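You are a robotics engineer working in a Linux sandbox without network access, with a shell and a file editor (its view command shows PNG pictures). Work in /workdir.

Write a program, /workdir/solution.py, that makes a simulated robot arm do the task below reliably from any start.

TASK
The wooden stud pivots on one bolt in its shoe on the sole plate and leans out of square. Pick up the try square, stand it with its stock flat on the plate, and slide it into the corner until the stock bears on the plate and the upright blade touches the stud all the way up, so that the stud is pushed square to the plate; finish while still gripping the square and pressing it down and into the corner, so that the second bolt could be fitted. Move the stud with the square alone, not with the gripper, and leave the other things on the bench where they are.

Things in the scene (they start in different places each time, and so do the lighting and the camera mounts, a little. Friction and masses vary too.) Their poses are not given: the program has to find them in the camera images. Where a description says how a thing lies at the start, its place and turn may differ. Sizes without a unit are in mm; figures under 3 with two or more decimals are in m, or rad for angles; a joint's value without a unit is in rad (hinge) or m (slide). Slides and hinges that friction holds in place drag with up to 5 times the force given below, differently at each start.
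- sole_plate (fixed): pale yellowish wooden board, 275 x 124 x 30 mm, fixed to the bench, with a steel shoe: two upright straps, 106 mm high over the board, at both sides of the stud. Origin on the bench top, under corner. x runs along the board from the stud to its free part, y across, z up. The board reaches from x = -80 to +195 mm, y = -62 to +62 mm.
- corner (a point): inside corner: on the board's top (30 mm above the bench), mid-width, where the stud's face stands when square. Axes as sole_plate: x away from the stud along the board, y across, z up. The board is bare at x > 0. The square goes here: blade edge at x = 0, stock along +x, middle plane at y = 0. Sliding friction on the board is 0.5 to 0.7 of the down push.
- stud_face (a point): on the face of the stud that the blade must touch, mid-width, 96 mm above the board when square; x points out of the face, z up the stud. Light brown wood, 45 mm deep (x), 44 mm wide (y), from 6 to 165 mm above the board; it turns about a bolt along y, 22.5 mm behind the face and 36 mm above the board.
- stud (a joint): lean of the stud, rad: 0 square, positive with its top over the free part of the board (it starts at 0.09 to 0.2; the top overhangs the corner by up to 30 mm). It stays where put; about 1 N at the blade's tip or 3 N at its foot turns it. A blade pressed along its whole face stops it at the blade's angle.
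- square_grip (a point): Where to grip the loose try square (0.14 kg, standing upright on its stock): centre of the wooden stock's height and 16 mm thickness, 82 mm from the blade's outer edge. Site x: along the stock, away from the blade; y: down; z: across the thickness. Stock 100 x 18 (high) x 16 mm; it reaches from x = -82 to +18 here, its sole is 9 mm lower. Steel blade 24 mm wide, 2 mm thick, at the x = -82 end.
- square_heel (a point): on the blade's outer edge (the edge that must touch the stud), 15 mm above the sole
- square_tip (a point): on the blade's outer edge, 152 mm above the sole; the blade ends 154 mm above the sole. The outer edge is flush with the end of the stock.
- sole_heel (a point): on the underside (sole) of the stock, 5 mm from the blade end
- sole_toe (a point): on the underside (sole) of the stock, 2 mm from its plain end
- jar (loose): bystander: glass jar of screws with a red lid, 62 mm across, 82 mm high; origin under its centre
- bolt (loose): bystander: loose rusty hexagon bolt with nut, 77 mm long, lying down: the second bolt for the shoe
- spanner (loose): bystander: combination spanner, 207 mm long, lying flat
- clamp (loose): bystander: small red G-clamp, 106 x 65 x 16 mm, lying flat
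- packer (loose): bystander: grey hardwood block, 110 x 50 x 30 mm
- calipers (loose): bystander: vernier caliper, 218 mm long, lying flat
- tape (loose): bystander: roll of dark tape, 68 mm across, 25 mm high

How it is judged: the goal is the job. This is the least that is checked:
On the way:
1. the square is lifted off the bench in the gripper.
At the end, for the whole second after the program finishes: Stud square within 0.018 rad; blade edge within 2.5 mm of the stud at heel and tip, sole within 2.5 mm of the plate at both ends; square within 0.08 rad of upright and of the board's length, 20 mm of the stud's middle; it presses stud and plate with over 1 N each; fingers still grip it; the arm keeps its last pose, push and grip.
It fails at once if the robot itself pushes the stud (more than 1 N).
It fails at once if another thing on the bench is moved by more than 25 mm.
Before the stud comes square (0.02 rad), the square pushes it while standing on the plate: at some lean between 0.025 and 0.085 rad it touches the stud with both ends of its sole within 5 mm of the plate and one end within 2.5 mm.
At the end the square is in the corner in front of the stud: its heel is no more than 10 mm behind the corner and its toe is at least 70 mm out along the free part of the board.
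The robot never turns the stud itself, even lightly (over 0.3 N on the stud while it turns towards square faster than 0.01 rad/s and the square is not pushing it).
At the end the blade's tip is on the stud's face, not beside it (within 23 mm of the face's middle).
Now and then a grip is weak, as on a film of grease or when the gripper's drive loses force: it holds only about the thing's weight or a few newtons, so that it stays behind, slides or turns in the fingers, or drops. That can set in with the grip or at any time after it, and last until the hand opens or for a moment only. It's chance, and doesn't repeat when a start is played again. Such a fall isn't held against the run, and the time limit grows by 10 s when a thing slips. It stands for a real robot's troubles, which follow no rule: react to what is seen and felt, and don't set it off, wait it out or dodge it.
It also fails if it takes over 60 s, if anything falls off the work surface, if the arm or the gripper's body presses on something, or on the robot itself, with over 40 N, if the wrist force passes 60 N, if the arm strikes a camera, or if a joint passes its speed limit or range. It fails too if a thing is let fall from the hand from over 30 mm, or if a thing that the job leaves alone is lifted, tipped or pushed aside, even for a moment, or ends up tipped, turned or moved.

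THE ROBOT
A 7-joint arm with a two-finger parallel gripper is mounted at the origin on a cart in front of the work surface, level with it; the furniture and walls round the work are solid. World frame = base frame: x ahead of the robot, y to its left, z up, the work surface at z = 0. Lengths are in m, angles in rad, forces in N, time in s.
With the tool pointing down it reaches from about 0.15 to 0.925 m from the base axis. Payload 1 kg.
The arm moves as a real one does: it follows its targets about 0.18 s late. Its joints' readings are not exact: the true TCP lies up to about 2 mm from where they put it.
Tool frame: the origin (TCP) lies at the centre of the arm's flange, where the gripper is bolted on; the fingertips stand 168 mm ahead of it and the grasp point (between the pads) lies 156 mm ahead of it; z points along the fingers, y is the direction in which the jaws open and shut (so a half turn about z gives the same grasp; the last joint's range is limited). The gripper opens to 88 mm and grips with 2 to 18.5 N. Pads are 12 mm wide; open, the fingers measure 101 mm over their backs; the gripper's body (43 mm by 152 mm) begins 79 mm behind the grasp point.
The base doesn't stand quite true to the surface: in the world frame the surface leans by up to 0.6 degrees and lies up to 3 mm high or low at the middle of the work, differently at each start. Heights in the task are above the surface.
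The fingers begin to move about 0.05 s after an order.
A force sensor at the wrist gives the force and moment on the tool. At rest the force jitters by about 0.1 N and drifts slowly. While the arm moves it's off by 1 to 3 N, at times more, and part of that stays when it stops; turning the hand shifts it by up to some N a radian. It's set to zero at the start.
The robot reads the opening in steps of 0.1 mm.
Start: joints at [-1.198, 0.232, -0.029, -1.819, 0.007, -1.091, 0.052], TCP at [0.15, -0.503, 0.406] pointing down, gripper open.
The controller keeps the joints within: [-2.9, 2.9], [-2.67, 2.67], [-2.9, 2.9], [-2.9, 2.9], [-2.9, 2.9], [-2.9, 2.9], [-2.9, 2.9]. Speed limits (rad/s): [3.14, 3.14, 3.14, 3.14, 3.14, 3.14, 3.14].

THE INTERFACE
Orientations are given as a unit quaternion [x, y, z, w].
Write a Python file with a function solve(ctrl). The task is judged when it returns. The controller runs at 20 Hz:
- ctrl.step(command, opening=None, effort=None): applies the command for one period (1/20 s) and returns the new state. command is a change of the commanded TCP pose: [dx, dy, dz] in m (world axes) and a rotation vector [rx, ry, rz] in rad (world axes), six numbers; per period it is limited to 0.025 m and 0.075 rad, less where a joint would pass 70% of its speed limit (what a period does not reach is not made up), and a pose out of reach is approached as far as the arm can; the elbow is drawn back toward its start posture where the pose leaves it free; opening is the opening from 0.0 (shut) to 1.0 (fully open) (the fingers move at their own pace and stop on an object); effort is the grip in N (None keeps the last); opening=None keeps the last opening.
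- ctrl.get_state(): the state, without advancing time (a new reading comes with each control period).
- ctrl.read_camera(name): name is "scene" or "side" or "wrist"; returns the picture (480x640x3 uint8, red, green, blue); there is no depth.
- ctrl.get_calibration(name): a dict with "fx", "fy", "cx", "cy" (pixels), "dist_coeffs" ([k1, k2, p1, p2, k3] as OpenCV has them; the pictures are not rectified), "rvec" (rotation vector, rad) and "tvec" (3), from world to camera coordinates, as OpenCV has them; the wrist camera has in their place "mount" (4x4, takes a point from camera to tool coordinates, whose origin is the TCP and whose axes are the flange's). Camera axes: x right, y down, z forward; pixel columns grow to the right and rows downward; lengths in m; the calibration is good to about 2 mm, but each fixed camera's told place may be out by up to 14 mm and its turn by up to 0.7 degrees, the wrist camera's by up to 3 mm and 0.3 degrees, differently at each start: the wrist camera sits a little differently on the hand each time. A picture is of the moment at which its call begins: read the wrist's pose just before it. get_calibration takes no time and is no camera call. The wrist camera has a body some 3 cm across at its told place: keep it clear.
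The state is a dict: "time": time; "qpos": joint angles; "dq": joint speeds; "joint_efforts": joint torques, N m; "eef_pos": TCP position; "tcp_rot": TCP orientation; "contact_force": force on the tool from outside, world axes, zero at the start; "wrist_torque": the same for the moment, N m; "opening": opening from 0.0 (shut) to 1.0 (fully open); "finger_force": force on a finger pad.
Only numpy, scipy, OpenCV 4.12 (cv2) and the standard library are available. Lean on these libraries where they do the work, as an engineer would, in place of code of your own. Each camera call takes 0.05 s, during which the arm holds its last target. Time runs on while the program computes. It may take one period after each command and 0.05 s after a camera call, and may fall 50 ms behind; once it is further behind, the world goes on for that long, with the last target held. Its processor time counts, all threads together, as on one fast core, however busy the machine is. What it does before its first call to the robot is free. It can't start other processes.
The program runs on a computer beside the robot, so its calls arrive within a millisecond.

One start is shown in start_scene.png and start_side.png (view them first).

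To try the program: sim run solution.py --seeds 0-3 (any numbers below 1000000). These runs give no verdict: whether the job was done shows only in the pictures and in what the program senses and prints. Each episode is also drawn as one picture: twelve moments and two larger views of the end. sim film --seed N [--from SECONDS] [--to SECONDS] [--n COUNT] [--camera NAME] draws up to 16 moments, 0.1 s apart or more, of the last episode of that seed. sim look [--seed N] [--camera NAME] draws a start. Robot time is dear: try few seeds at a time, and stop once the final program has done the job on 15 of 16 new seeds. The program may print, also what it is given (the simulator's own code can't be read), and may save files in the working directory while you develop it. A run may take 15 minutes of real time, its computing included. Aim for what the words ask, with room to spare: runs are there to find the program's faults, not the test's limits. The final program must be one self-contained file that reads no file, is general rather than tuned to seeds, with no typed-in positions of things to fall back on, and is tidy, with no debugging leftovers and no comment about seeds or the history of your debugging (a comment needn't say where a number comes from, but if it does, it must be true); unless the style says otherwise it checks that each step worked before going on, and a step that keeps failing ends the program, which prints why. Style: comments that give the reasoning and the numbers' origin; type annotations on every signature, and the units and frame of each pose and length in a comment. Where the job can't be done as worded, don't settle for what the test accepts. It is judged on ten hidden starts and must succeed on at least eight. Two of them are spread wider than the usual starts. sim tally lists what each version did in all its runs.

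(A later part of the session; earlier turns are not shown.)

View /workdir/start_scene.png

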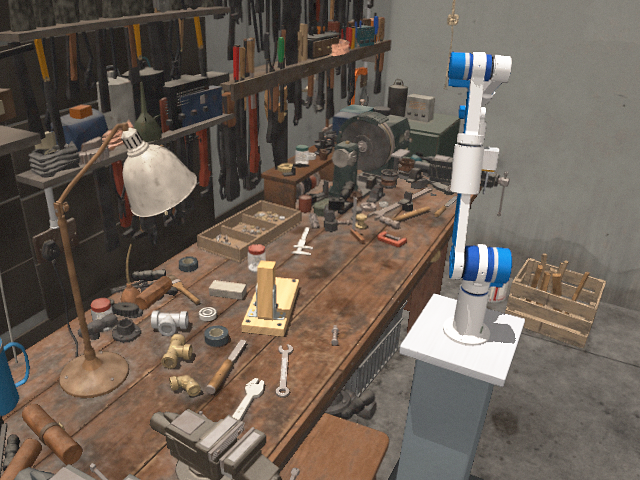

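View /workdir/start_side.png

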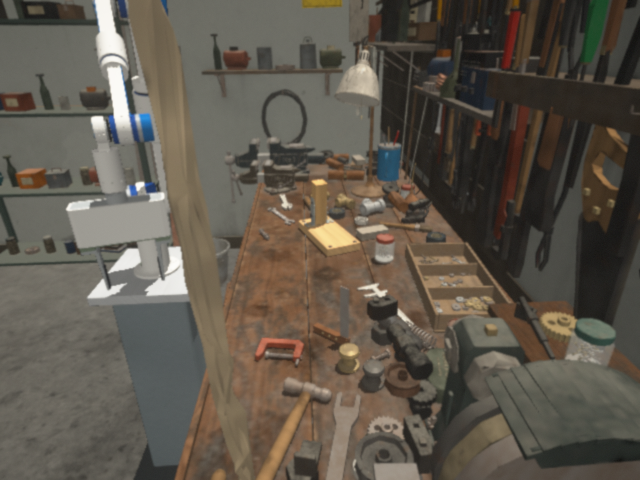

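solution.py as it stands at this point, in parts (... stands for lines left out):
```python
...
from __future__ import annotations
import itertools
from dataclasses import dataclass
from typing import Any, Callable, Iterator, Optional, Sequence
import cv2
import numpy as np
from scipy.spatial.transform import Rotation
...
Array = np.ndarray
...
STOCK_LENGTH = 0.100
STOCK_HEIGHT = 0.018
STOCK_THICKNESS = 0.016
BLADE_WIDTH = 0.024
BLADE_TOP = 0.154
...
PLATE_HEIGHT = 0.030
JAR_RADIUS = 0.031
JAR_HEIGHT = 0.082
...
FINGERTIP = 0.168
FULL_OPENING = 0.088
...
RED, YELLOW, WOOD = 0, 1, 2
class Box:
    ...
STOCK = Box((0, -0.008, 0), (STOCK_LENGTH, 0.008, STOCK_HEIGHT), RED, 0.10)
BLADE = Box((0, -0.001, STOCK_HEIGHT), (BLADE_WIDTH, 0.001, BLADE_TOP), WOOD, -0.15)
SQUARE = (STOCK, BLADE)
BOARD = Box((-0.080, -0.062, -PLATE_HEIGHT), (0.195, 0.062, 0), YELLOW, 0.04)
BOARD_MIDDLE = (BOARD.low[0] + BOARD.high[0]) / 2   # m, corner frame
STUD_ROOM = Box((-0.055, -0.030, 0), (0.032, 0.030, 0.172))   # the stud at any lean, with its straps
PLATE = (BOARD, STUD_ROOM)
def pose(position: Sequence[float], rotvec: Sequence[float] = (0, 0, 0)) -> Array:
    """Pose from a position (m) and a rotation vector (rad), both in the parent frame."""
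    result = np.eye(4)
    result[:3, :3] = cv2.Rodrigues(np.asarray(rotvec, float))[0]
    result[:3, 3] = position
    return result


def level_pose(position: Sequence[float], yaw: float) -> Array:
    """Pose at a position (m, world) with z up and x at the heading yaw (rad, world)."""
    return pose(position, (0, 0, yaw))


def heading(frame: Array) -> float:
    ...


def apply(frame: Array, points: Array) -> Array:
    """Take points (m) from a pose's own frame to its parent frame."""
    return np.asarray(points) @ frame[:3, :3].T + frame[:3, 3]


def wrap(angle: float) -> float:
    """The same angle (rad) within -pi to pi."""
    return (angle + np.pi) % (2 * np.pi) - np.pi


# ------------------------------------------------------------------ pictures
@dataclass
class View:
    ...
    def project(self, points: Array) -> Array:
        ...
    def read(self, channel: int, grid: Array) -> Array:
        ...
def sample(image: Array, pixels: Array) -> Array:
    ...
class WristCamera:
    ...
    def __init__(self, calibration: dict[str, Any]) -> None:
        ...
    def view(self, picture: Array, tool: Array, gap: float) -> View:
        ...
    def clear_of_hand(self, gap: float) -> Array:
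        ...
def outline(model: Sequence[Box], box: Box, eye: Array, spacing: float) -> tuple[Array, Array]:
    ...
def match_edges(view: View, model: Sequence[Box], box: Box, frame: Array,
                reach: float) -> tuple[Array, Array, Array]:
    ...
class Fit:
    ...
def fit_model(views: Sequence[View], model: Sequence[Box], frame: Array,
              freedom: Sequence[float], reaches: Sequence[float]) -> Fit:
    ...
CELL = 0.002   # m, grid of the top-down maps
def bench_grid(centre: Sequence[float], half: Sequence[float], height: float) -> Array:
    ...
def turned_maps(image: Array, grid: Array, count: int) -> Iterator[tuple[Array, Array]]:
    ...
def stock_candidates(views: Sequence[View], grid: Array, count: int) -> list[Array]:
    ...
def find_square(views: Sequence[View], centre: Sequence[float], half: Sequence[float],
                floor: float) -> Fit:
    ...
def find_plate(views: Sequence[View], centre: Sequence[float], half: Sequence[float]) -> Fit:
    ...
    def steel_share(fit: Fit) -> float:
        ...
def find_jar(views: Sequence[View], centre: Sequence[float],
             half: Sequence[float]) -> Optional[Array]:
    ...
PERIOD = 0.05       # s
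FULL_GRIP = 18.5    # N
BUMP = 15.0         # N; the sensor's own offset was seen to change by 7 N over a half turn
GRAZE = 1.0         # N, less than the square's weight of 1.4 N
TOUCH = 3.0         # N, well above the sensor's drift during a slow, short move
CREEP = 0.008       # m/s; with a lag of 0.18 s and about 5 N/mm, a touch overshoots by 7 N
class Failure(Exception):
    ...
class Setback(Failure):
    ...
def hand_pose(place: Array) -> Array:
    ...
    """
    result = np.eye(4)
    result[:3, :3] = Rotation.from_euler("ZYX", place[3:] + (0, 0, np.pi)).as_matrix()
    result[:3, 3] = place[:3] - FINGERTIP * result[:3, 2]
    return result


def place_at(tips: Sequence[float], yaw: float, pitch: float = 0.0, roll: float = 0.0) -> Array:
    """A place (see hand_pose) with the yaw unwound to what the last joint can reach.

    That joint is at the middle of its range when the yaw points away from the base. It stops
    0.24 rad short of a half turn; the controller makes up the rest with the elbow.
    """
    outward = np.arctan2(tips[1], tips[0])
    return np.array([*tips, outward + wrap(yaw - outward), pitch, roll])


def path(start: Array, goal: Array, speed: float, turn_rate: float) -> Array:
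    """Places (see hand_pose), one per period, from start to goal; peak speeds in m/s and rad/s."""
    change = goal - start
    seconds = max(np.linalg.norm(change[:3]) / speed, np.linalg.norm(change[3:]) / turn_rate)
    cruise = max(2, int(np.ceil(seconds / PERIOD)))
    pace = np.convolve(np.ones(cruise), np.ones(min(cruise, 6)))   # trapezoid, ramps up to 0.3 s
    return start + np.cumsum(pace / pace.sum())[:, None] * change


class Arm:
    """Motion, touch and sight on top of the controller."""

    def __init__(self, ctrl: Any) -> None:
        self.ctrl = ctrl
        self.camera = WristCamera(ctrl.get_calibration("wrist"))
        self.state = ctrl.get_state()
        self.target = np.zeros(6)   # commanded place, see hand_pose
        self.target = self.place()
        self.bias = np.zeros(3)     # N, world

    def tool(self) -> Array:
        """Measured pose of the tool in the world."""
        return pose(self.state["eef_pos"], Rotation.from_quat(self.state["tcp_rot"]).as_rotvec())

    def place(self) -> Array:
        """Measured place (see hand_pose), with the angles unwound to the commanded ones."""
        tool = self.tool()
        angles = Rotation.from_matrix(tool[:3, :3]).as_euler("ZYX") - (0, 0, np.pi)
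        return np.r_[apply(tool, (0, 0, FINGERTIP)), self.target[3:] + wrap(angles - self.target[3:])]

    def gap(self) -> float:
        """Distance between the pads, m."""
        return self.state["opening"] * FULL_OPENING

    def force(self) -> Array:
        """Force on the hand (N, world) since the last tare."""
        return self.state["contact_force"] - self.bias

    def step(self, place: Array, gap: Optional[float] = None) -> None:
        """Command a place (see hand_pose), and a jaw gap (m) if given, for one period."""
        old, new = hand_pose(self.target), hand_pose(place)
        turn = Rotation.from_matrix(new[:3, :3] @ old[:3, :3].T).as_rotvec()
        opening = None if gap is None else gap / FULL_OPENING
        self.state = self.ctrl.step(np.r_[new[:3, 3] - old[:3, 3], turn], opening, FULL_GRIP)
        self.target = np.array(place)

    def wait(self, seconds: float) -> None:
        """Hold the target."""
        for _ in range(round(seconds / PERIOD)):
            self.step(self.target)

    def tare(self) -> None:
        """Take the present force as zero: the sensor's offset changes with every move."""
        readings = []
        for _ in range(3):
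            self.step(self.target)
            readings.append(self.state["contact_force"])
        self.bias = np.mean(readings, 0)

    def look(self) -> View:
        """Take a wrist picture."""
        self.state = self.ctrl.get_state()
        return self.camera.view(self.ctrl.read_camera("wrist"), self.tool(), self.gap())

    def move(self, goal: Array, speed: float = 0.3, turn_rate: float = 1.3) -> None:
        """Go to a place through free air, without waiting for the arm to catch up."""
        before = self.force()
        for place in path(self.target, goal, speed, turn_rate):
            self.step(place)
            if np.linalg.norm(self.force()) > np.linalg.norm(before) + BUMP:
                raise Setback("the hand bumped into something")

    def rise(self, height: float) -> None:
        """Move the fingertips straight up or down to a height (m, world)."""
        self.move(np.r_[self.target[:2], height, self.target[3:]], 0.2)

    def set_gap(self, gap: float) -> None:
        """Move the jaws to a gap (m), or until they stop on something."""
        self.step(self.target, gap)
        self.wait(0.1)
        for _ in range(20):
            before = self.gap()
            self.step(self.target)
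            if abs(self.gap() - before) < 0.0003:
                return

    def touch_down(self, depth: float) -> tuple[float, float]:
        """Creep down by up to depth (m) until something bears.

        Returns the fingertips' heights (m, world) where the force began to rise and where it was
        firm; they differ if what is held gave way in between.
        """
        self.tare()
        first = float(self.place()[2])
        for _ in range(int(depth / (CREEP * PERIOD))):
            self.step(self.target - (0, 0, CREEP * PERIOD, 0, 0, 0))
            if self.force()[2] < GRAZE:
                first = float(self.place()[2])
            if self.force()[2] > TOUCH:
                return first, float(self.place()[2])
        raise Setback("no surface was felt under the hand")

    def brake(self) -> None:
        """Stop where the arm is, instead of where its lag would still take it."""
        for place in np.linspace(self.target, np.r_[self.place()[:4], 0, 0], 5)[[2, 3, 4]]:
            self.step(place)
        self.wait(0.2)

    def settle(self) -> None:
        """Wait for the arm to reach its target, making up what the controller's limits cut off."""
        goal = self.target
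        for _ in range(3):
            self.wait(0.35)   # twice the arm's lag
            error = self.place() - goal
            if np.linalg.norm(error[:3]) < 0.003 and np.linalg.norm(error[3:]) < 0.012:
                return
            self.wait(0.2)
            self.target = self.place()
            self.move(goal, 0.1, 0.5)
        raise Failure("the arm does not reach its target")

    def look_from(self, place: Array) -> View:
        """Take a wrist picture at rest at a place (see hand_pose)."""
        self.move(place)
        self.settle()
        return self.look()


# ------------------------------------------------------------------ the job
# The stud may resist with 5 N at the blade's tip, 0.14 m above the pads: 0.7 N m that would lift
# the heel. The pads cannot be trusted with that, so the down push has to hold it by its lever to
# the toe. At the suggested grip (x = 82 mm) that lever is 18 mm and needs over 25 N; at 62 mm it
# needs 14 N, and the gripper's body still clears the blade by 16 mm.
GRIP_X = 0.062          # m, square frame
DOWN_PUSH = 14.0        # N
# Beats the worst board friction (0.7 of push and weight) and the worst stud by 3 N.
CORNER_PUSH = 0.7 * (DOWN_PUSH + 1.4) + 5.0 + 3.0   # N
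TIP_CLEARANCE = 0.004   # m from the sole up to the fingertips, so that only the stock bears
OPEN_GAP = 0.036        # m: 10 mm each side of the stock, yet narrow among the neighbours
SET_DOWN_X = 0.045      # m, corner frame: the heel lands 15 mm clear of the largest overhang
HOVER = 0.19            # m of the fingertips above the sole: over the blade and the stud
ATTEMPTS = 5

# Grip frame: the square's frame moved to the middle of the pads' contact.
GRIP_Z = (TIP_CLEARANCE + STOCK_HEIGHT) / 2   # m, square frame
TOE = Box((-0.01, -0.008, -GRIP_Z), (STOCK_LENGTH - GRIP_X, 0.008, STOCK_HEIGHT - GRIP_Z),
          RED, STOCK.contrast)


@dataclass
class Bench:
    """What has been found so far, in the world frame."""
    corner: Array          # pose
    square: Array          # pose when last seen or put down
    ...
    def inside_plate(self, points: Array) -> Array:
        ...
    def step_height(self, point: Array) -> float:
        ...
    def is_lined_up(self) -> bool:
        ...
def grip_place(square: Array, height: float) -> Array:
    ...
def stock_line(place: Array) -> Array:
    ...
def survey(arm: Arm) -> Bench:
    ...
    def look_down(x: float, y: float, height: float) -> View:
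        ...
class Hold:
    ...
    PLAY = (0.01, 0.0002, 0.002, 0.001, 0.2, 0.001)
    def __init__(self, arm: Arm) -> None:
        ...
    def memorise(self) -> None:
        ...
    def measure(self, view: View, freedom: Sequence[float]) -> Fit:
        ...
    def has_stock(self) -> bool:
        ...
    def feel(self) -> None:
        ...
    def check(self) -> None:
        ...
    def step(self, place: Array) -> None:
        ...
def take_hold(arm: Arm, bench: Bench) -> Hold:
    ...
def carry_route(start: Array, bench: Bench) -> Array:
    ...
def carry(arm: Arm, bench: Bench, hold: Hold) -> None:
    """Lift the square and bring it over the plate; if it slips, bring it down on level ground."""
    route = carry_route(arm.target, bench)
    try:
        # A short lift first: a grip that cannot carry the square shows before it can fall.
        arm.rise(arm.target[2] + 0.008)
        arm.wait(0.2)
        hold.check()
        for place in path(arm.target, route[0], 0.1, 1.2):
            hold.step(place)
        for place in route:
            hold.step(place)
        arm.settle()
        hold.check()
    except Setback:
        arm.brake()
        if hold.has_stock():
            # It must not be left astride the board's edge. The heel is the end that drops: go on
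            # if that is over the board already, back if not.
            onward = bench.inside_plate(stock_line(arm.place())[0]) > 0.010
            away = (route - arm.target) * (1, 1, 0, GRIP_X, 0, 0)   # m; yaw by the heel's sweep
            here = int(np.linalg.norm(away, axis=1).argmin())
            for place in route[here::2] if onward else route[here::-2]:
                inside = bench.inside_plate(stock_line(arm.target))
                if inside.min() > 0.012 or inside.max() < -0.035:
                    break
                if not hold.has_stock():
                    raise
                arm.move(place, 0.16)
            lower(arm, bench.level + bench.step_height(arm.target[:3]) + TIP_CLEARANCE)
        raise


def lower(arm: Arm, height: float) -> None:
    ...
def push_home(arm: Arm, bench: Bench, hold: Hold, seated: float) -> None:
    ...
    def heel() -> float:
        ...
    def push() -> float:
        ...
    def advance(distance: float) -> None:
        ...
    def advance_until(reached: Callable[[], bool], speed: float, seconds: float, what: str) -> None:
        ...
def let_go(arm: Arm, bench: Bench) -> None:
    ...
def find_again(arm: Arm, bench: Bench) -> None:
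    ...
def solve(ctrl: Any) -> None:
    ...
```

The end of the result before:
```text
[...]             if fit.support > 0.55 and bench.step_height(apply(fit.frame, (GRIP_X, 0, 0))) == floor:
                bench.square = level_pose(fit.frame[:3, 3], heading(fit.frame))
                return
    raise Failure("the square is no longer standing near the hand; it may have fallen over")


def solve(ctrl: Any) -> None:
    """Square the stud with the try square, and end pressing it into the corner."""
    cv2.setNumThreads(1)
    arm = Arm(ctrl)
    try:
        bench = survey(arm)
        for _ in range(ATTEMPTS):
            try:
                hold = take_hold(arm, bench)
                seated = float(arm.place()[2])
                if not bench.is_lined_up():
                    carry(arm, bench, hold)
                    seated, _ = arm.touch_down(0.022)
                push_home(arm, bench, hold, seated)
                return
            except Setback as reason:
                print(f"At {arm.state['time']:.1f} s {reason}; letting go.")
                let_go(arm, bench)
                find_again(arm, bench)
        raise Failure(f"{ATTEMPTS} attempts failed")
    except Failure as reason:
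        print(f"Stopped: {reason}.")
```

```bash
cd /workdir; python3 - <<'E'
s=open('robot.py').read()
s=s.replace("yaw: float, pitch: float = 0.0, roll: float = 0.0)","yaw: float)").replace("wrap(yaw - outward), pitch, roll]","wrap(yaw - outward), 0, 0]")
s=s.replace('"""A place (see hand_pose) with the yaw unwound to what the last joint can reach.','"""Upright place for fingertips (m, world) and a yaw (rad), unwound to suit the last joint.')
s=s.replace("        for place in np.linspace(self.target, np.r_[self.place()[:4], 0, 0], 5)[[2, 3, 4]]:","        # Three periods keep the way back within the controller's limits per period.\n        for place in np.linspace(self.target, np.r_[self.place()[:4], 0, 0], 4)[1:]:")
s=s.replace('''        return np.r_[apply(tool, (0, 0, FINGERTIP)), self.target[3:] + wrap(angles - self.target[3:])]''','''        unwound = self.target[3:] + wrap(angles - self.target[3:])
        return np.r_[apply(tool, (0, 0, FINGERTIP)), unwound]''')
open('robot.py','w').write(s)
s=open('task.py').read()
s=s.replace("# needs 14 N, and the gripper's body still clears the blade by 16 mm.","# needs about 15 N, and the gripper's body still clears the blade by 16 mm.")
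s=s.replace("DOWN_PUSH = 14.0        # N","DOWN_PUSH = 14.0        # N; leaves under 0.1 N m to the pads")
s=s.replace('''        for place in route:
            hold.step(place)
''','''        # The arm catches up before it goes sideways, or it would topple a square left behind.
        for place in [route[0]] * 3 + list(route):
            hold.step(place)
''')
s=s.replace("    square: Array          # pose when last seen or put down","    square: Array          # pose when last seen")
open('task.py','w').write(s)
s=open('vision.py').read()
s=s.replace('def wrap(angle: float) -> float:\n    """The same angle (rad)','def wrap(angle: float | Array) -> float | Array:\n    """The same angle or angles (rad)')
open('vision.py','w').write(s)
E
cat vision.py robot.py task.py | grep -v '^ *LOG(\|^ *AFTER(' > solution.py; sim run solution.py --seeds 100-107
```

```text
seed 100: ran (30.77 s, 0.72 s of it while the program computed)
  peaks (forces smoothed over 0.04 s; joint_speed as a share of its limit): {'wrist_N': 28.74, 'joint_speed': 0.47}
  printed:
    Done: heel -0.2 mm from the corner, pressing 18.0 N into it and 15.6 N down.
seed 101: ran (27.18 s, 0.63 s of it while the program computed)
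  peaks (forces smoothed over 0.04 s; joint_speed as a share of its limit): {'wrist_N': 23.03, 'joint_speed': 0.47}
  printed:
    Done: heel -0.3 mm from the corner, pressing 18.8 N into it and 14.5 N down.
seed 102: ran (25.97 s, 0.87 s of it while the program computed)
  peaks (forces smoothed over 0.04 s; joint_speed as a share of its limit): {'wrist_N': 24.92, 'joint_speed': 0.35}
  printed:
    Done: heel -1.7 mm from the corner, pressing 18.6 N into it and 15.7 N down.
seed 103: ran (26.72 s, 0.72 s of it while the program computed)
  peaks (forces smoothed over 0.04 s; joint_speed as a share of its limit): {'wrist_N': 23.64, 'joint_speed': 0.24}
  printed:
    Done: heel 1.0 mm from the corner, pressing 18.8 N into it and 14.3 N down.
seed 104: ran (26.64 s, 0.64 s of it while the program computed)
  peaks (forces smoothed over 0.04 s; joint_speed as a share of its limit): {'wrist_N': 26.48, 'joint_speed': 0.24}
  printed:
    Done: heel -1.0 mm from the corner, pressing 18.0 N into it and 15.0 N down.
seed 105: ran (27.72 s, 0.68 s of it while the program computed)
  peaks (forces smoothed over 0.04 s; joint_speed as a share of its limit): {'wrist_N': 25.04, 'joint_speed': 0.24}
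  printed:
    Done: heel 0.2 mm from the corner, pressing 18.5 N into it and 16.5 N down.
seed 106: ran (27.33 s, 0.53 s of it while the program computed)
  peaks (forces smoothed over 0.04 s; joint_speed as a share of its limit): {'wrist_N': 24.1, 'joint_speed': 0.24}
  printed:
    Done: heel -0.4 mm from the corner, pressing 17.8 N into it and 16.7 N down.
seed 107: ran (33.79 s, 0.74 s of it while the program computed)
  peaks (forces smoothed over 0.04 s; joint_speed as a share of its limit): {'wrist_N': 22.87, 'joint_speed': 0.25}
  printed:
    At 18.3 s the fingers have slid down the stock; letting go.
    Done: heel 0.1 mm from the corner, pressing 17.8 N into it and 14.1 N down.
seed 100 drawn, picture: /workdir/pics/film_41_100.png
seed 101 drawn, picture: /workdir/pics/film_41_101.png
seed 102 drawn, picture: /workdir/pics/film_41_102.png
seed 103 drawn, picture: /workdir/pics/film_41_103.png
seed 104 drawn, picture: /workdir/pics/film_41_104.png
seed 105 drawn, picture: /workdir/pics/film_41_105.png
seed 106 drawn, picture: /workdir/pics/film_41_106.png
seed 107 drawn, picture: /workdir/pics/film_41_107.png
8 run
```

```bash
cd /workdir; sim run solution.py --seeds 108-115; python3 - <<'E'
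import cv2,glob,numpy as np
I=[cv2.resize(cv2.imread(glob.glob(f'pics/film_*_{s}.png')[0])[675:],(660,248),interpolation=cv2.INTER_AREA) for s in range(100,116)]
I+= [I[0]*0]*2
cv2.imwrite('m1.png',np.vstack([np.hstack(I[k:k+3]) for k in range(0,18,3)]))
E
```

View /workdir/m1.png

```text
seed 108: ran (24.17 s, 0.72 s of it while the program computed)
  peaks (forces smoothed over 0.04 s; joint_speed as a share of its limit): {'wrist_N': 23.42, 'joint_speed': 0.24}
  printed:
    Done: heel -1.3 mm from the corner, pressing 18.0 N into it and 15.7 N down.
seed 109: ran (27.91 s, 0.71 s of it while the program computed)
  peaks (forces smoothed over 0.04 s; joint_speed as a share of its limit): {'wrist_N': 25.07, 'joint_speed': 0.24}
  printed:
    Done: heel -2.0 mm from the corner, pressing 18.0 N into it and 15.3 N down.
seed 110: ran (27.31 s, 0.76 s of it while the program computed)
  peaks (forces smoothed over 0.04 s; joint_speed as a share of its limit): {'wrist_N': 25.5, 'joint_speed': 0.24}
  printed:
    Done: heel -0.3 mm from the corner, pressing 19.1 N into it and 17.3 N down.
seed 111: ran (25.8 s, 0.55 s of it while the program computed)
  peaks (forces smoothed over 0.04 s; joint_speed as a share of its limit): {'wrist_N': 23.52, 'joint_speed': 0.24}
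  printed:
    Done: heel -0.6 mm from the corner, pressing 19.3 N into it and 14.1 N down.
seed 112: ran (27.79 s, 0.59 s of it while the program computed)
  peaks (forces smoothed over 0.04 s; joint_speed as a share of its limit): {'wrist_N': 23.97, 'joint_speed': 0.24}
  printed:
    Done: heel 1.0 mm from the corner, pressing 19.1 N into it and 14.3 N down.
seed 113: ran (25.91 s, 0.71 s of it while the program computed)
  peaks (forces smoothed over 0.04 s; joint_speed as a share of its limit): {'wrist_N': 23.08, 'joint_speed': 0.24}
  printed:
    Done: heel 0.5 mm from the corner, pressing 18.8 N into it and 14.1 N down.
seed 114: ran (27.34 s, 0.74 s of it while the program computed)
  peaks (forces smoothed over 0.04 s; joint_speed as a share of its limit): {'wrist_N': 22.7, 'joint_speed': 0.48}
  printed:
    Done: heel -0.6 mm from the corner, pressing 18.9 N into it and 14.4 N down.
seed 115: ran (28.82 s, 0.67 s of it while the program computed)
  peaks (forces smoothed over 0.04 s; joint_speed as a share of its limit): {'wrist_N': 28.11, 'joint_speed': 0.5}
  printed:
    Done: heel -2.1 mm from the corner, pressing 18.7 N into it and 13.9 N down.
seed 108 drawn, picture: /workdir/pics/film_49_108.png
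seed 109 drawn, picture: /workdir/pics/film_49_109.png
seed 110 drawn, picture: /workdir/pics/film_49_110.png
seed 111 drawn, picture: /workdir/pics/film_49_111.png
seed 112 drawn, picture: /workdir/pics/film_49_112.png
seed 113 drawn, picture: /workdir/pics/film_49_113.png
seed 114 drawn, picture: /workdir/pics/film_49_114.png
seed 115 drawn, picture: /workdir/pics/film_49_115.png
8 run
```

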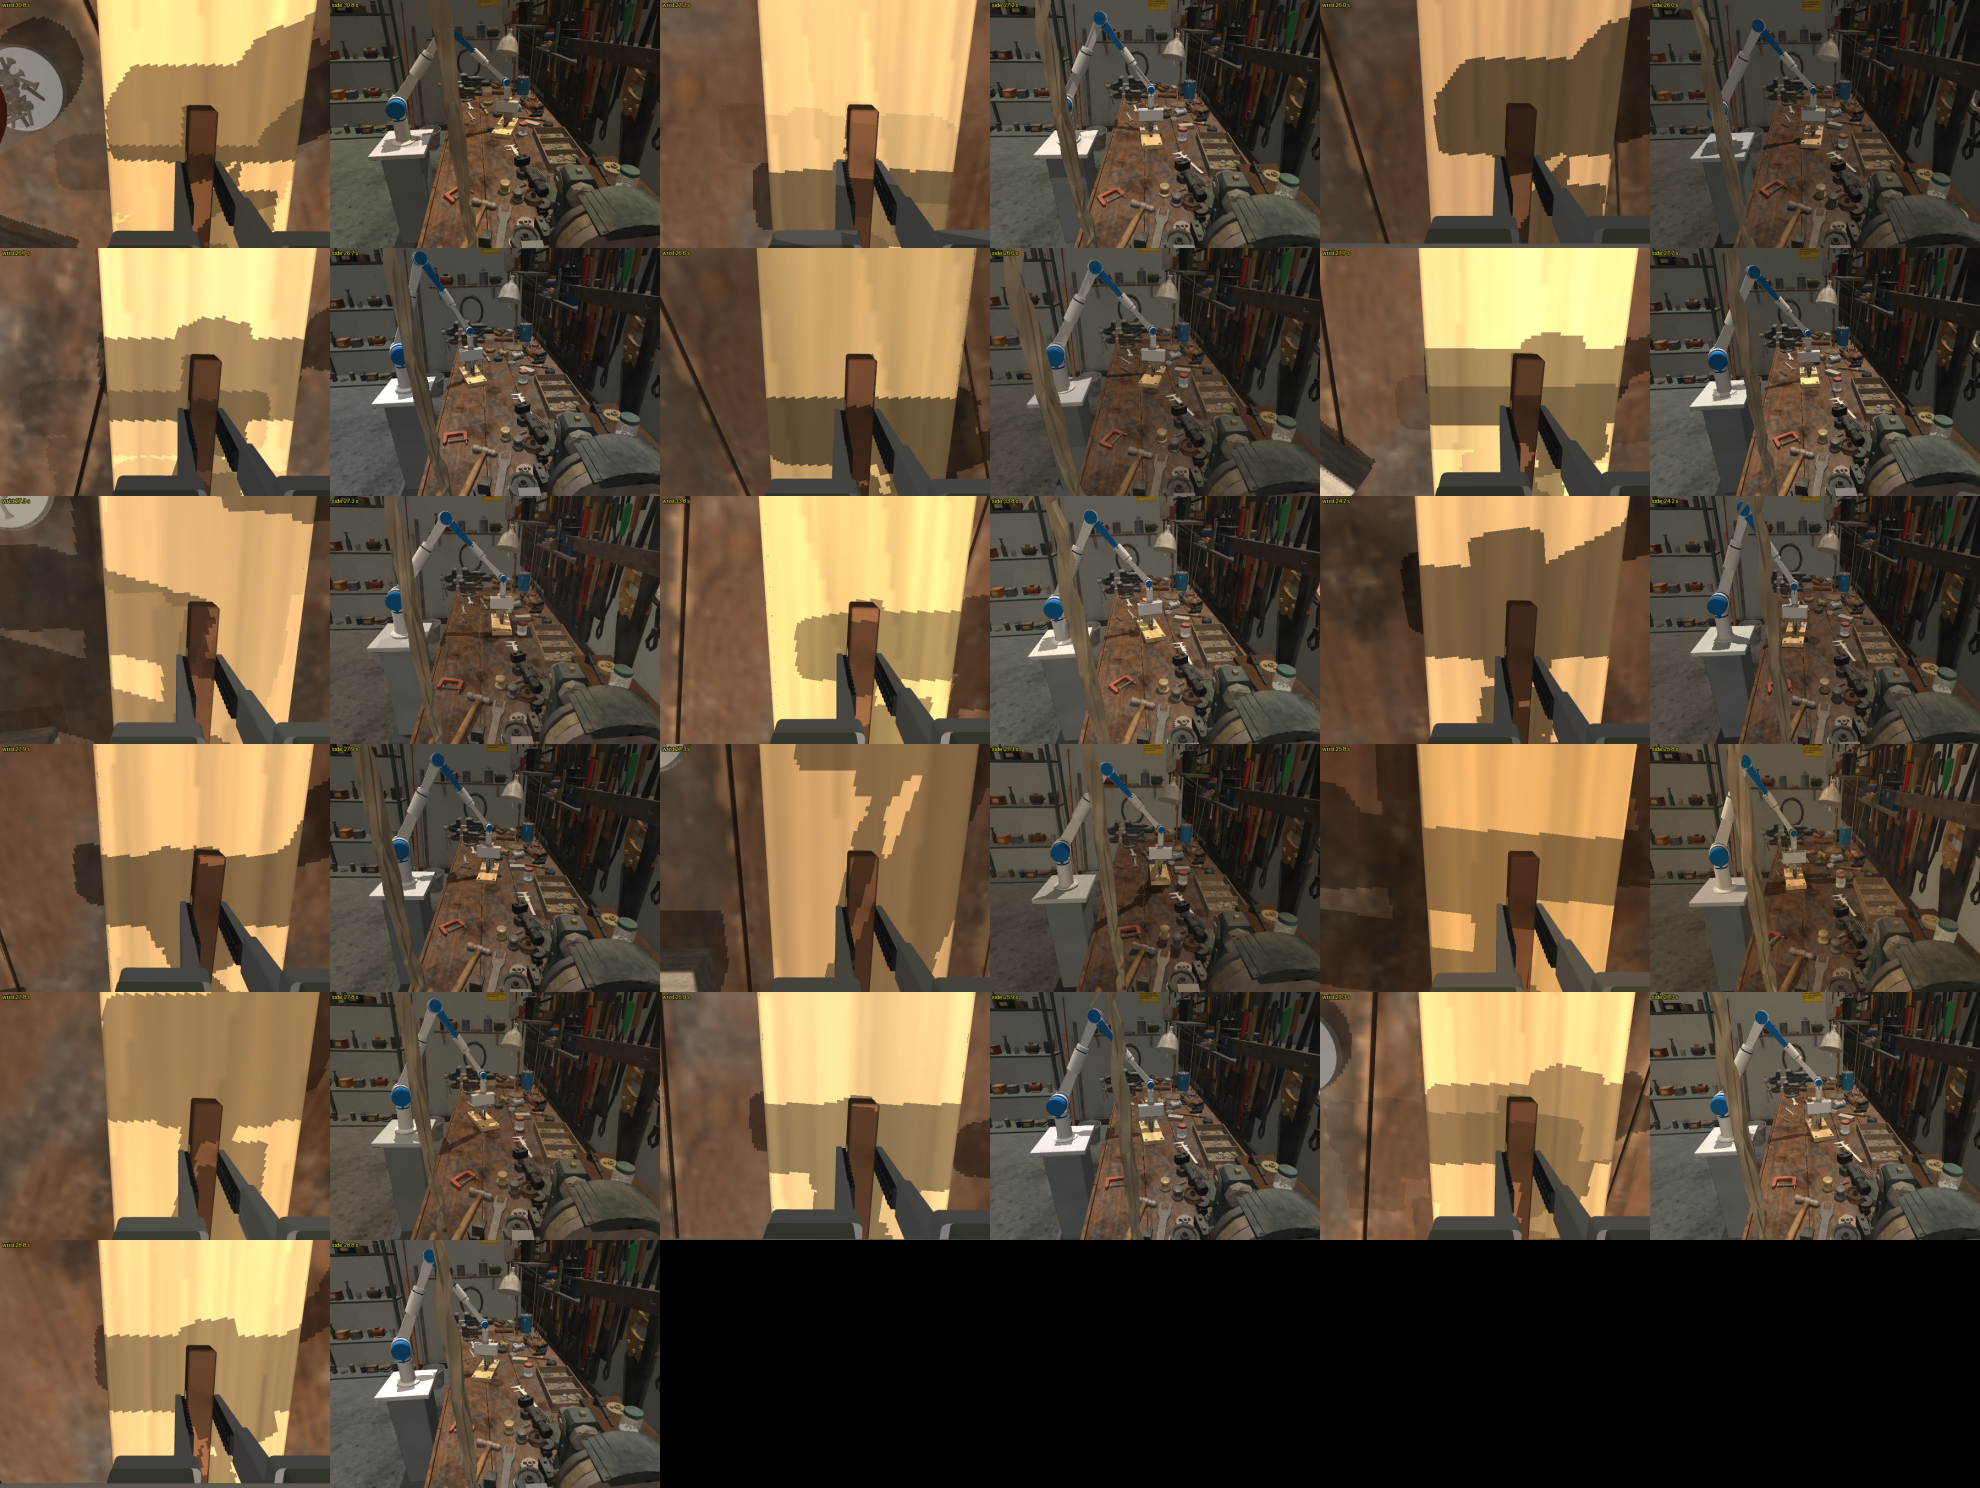

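```bash
cd /workdir; sim tally | tail -25; grep -n "LOG\|AFTER\|pickle\|open(\|seed" solution.py; wc -l solution.py; sed -n 1,65p solution.py
```

View /workdir/pics/film_41_100.png

```text
versions 1-7: 17 runs
version 8, dev.py: 4 runs, on seeds 0,2-3,5; peak wrist force 27 N, highest fall 0 mm, largest shift of a thing to be left alone 0 mm
version 9, dev_a.py: 1 runs, on seeds 10; peak wrist force 25 N, highest fall 0 mm, largest shift of a thing to be left alone 0 mm
version 10, dev_d.py: 1 runs, on seeds 13; peak wrist force 27 N, highest fall 2 mm, largest shift of a thing to be left alone 0 mm
version 11, dev_c.py: 1 runs, on seeds 12; peak wrist force 42 N, highest fall 0 mm, largest shift of a thing to be left alone 0 mm
version 12, dev_b.py: 1 runs, on seeds 11; peak wrist force 29 N, highest fall 0 mm, largest shift of a thing to be left alone 0 mm
version 13, dev_d.py: 2 runs, on seeds 15-16; peak wrist force 16 N, highest fall 29 mm, largest shift of a thing to be left alone 0 mm
version 14, dev_b.py: 1 runs, on seeds 14; peak wrist force 22 N, highest fall 0 mm, largest shift of a thing to be left alone 0 mm
version 15, dev_c.py: 1 runs, on seeds 12; peak wrist force 46 N, highest fall 0 mm, largest shift of a thing to be left alone 0 mm
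version 16, dev_d.py: 2 runs, on seeds 15-16; peak wrist force 28 N, highest fall 4 mm, largest shift of a thing to be left alone 0 mm
version 17, dev_b.py: 1 runs, on seeds 17; peak wrist force 25 N, highest fall 0 mm, largest shift of a thing to be left alone 0 mm
version 18, dev_c.py: 1 runs, on seeds 18; peak wrist force 25 N, highest fall 0 mm, largest shift of a thing to be left alone 0 mm
version 19, solution.py as it stands: 16 runs, on seeds 100-115; peak wrist force 29 N, highest fall 1 mm, largest shift of a thing to be left alone 0 mm
883 solution.py
"""Square a leaning stud with a try square.

The wrist camera finds the plate and the square by fitting box models to colour edges. The hand,
always pointing down, grips the stock, carries it low to the plate, and slides it into the corner
under a regulated down push. The grip is watched throughout; after a slip the square is put down,
found again and gripped afresh.
"""
from __future__ import annotations

import itertools
from dataclasses import dataclass
from typing import Any, Callable, Iterator, Optional, Sequence

import cv2
import numpy as np
from scipy.spatial.transform import Rotation

# A pose is a 4x4 matrix in m; "pose of A in B" takes points from frame A to frame B.
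Array = np.ndarray

# ------------------------------------------------------------------ sizes from the task, in m
# Square frame: origin on the sole under the blade's outer edge, x along the stock, z up the blade.
STOCK_LENGTH = 0.100
STOCK_HEIGHT = 0.018
STOCK_THICKNESS = 0.016
BLADE_WIDTH = 0.024
BLADE_TOP = 0.154
# Corner frame: origin in the inside corner, x along the board's free part, z up.
PLATE_HEIGHT = 0.030
JAR_RADIUS = 0.031
JAR_HEIGHT = 0.082
# Tool frame: origin at the flange, z along the fingers, y along the jaws' travel.
FINGERTIP = 0.168
FULL_OPENING = 0.088

# Colour channels of a View. All are logs of colour ratios, which shadows hardly change.
# WOOD mixes the other two, so that steel is low in it against the bench and the board alike.
RED, YELLOW, WOOD = 0, 1, 2


@dataclass(frozen=True)
class Box:
    """A box-shaped part of a thing, and how its outline stands out from the background."""
    low: tuple[float, float, float]    # m, the thing's frame
    high: tuple[float, float, float]   # m, the thing's frame
    channel: int = RED
    contrast: float = 0.0              # clear step from outside to inside; 0: it only hides things


# In wrist pictures RED is about 0.8 on the stock, 0.15 on the blade and 0.3 to 0.7 on the bench;
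# YELLOW is 0.06 to 0.16 on the plate, depending on the light, and about 0 on the bench.
STOCK = Box((0, -0.008, 0), (STOCK_LENGTH, 0.008, STOCK_HEIGHT), RED, 0.10)
BLADE = Box((0, -0.001, STOCK_HEIGHT), (BLADE_WIDTH, 0.001, BLADE_TOP), WOOD, -0.15)
SQUARE = (STOCK, BLADE)
BOARD = Box((-0.080, -0.062, -PLATE_HEIGHT), (0.195, 0.062, 0), YELLOW, 0.04)
BOARD_MIDDLE = (BOARD.low[0] + BOARD.high[0]) / 2   # m, corner frame
STUD_ROOM = Box((-0.055, -0.030, 0), (0.032, 0.030, 0.172))   # the stud at any lean, with its straps
PLATE = (BOARD, STUD_ROOM)


# ------------------------------------------------------------------ poses
def pose(position: Sequence[float], rotvec: Sequence[float] = (0, 0, 0)) -> Array:
    """Pose from a position (m) and a rotation vector (rad), both in the parent frame."""
    result = np.eye(4)
    result[:3, :3] = cv2.Rodrigues(np.asarray(rotvec, float))[0]
```

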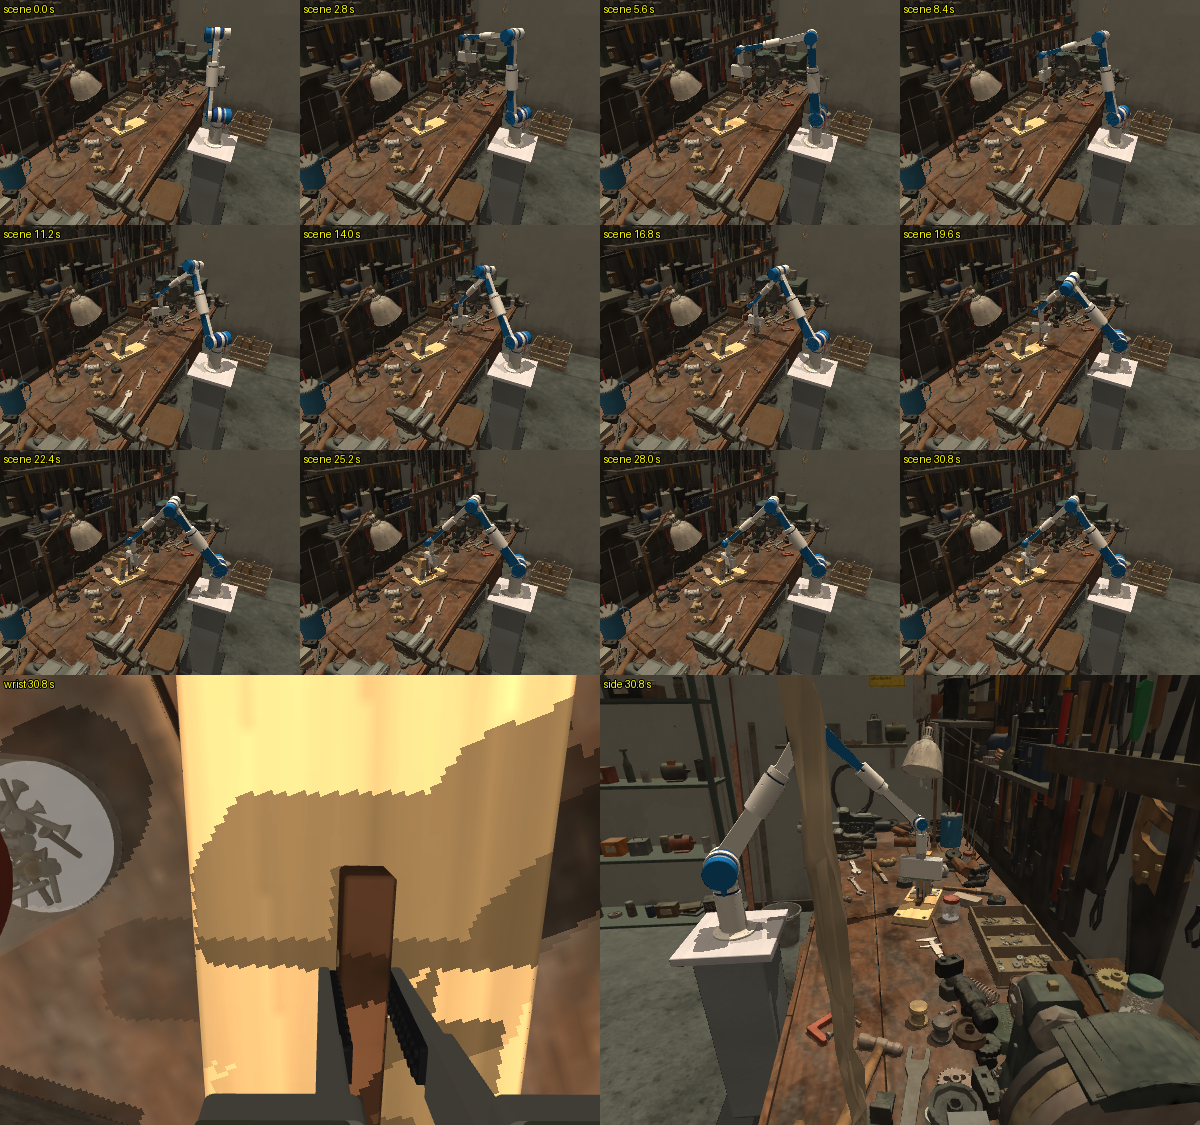

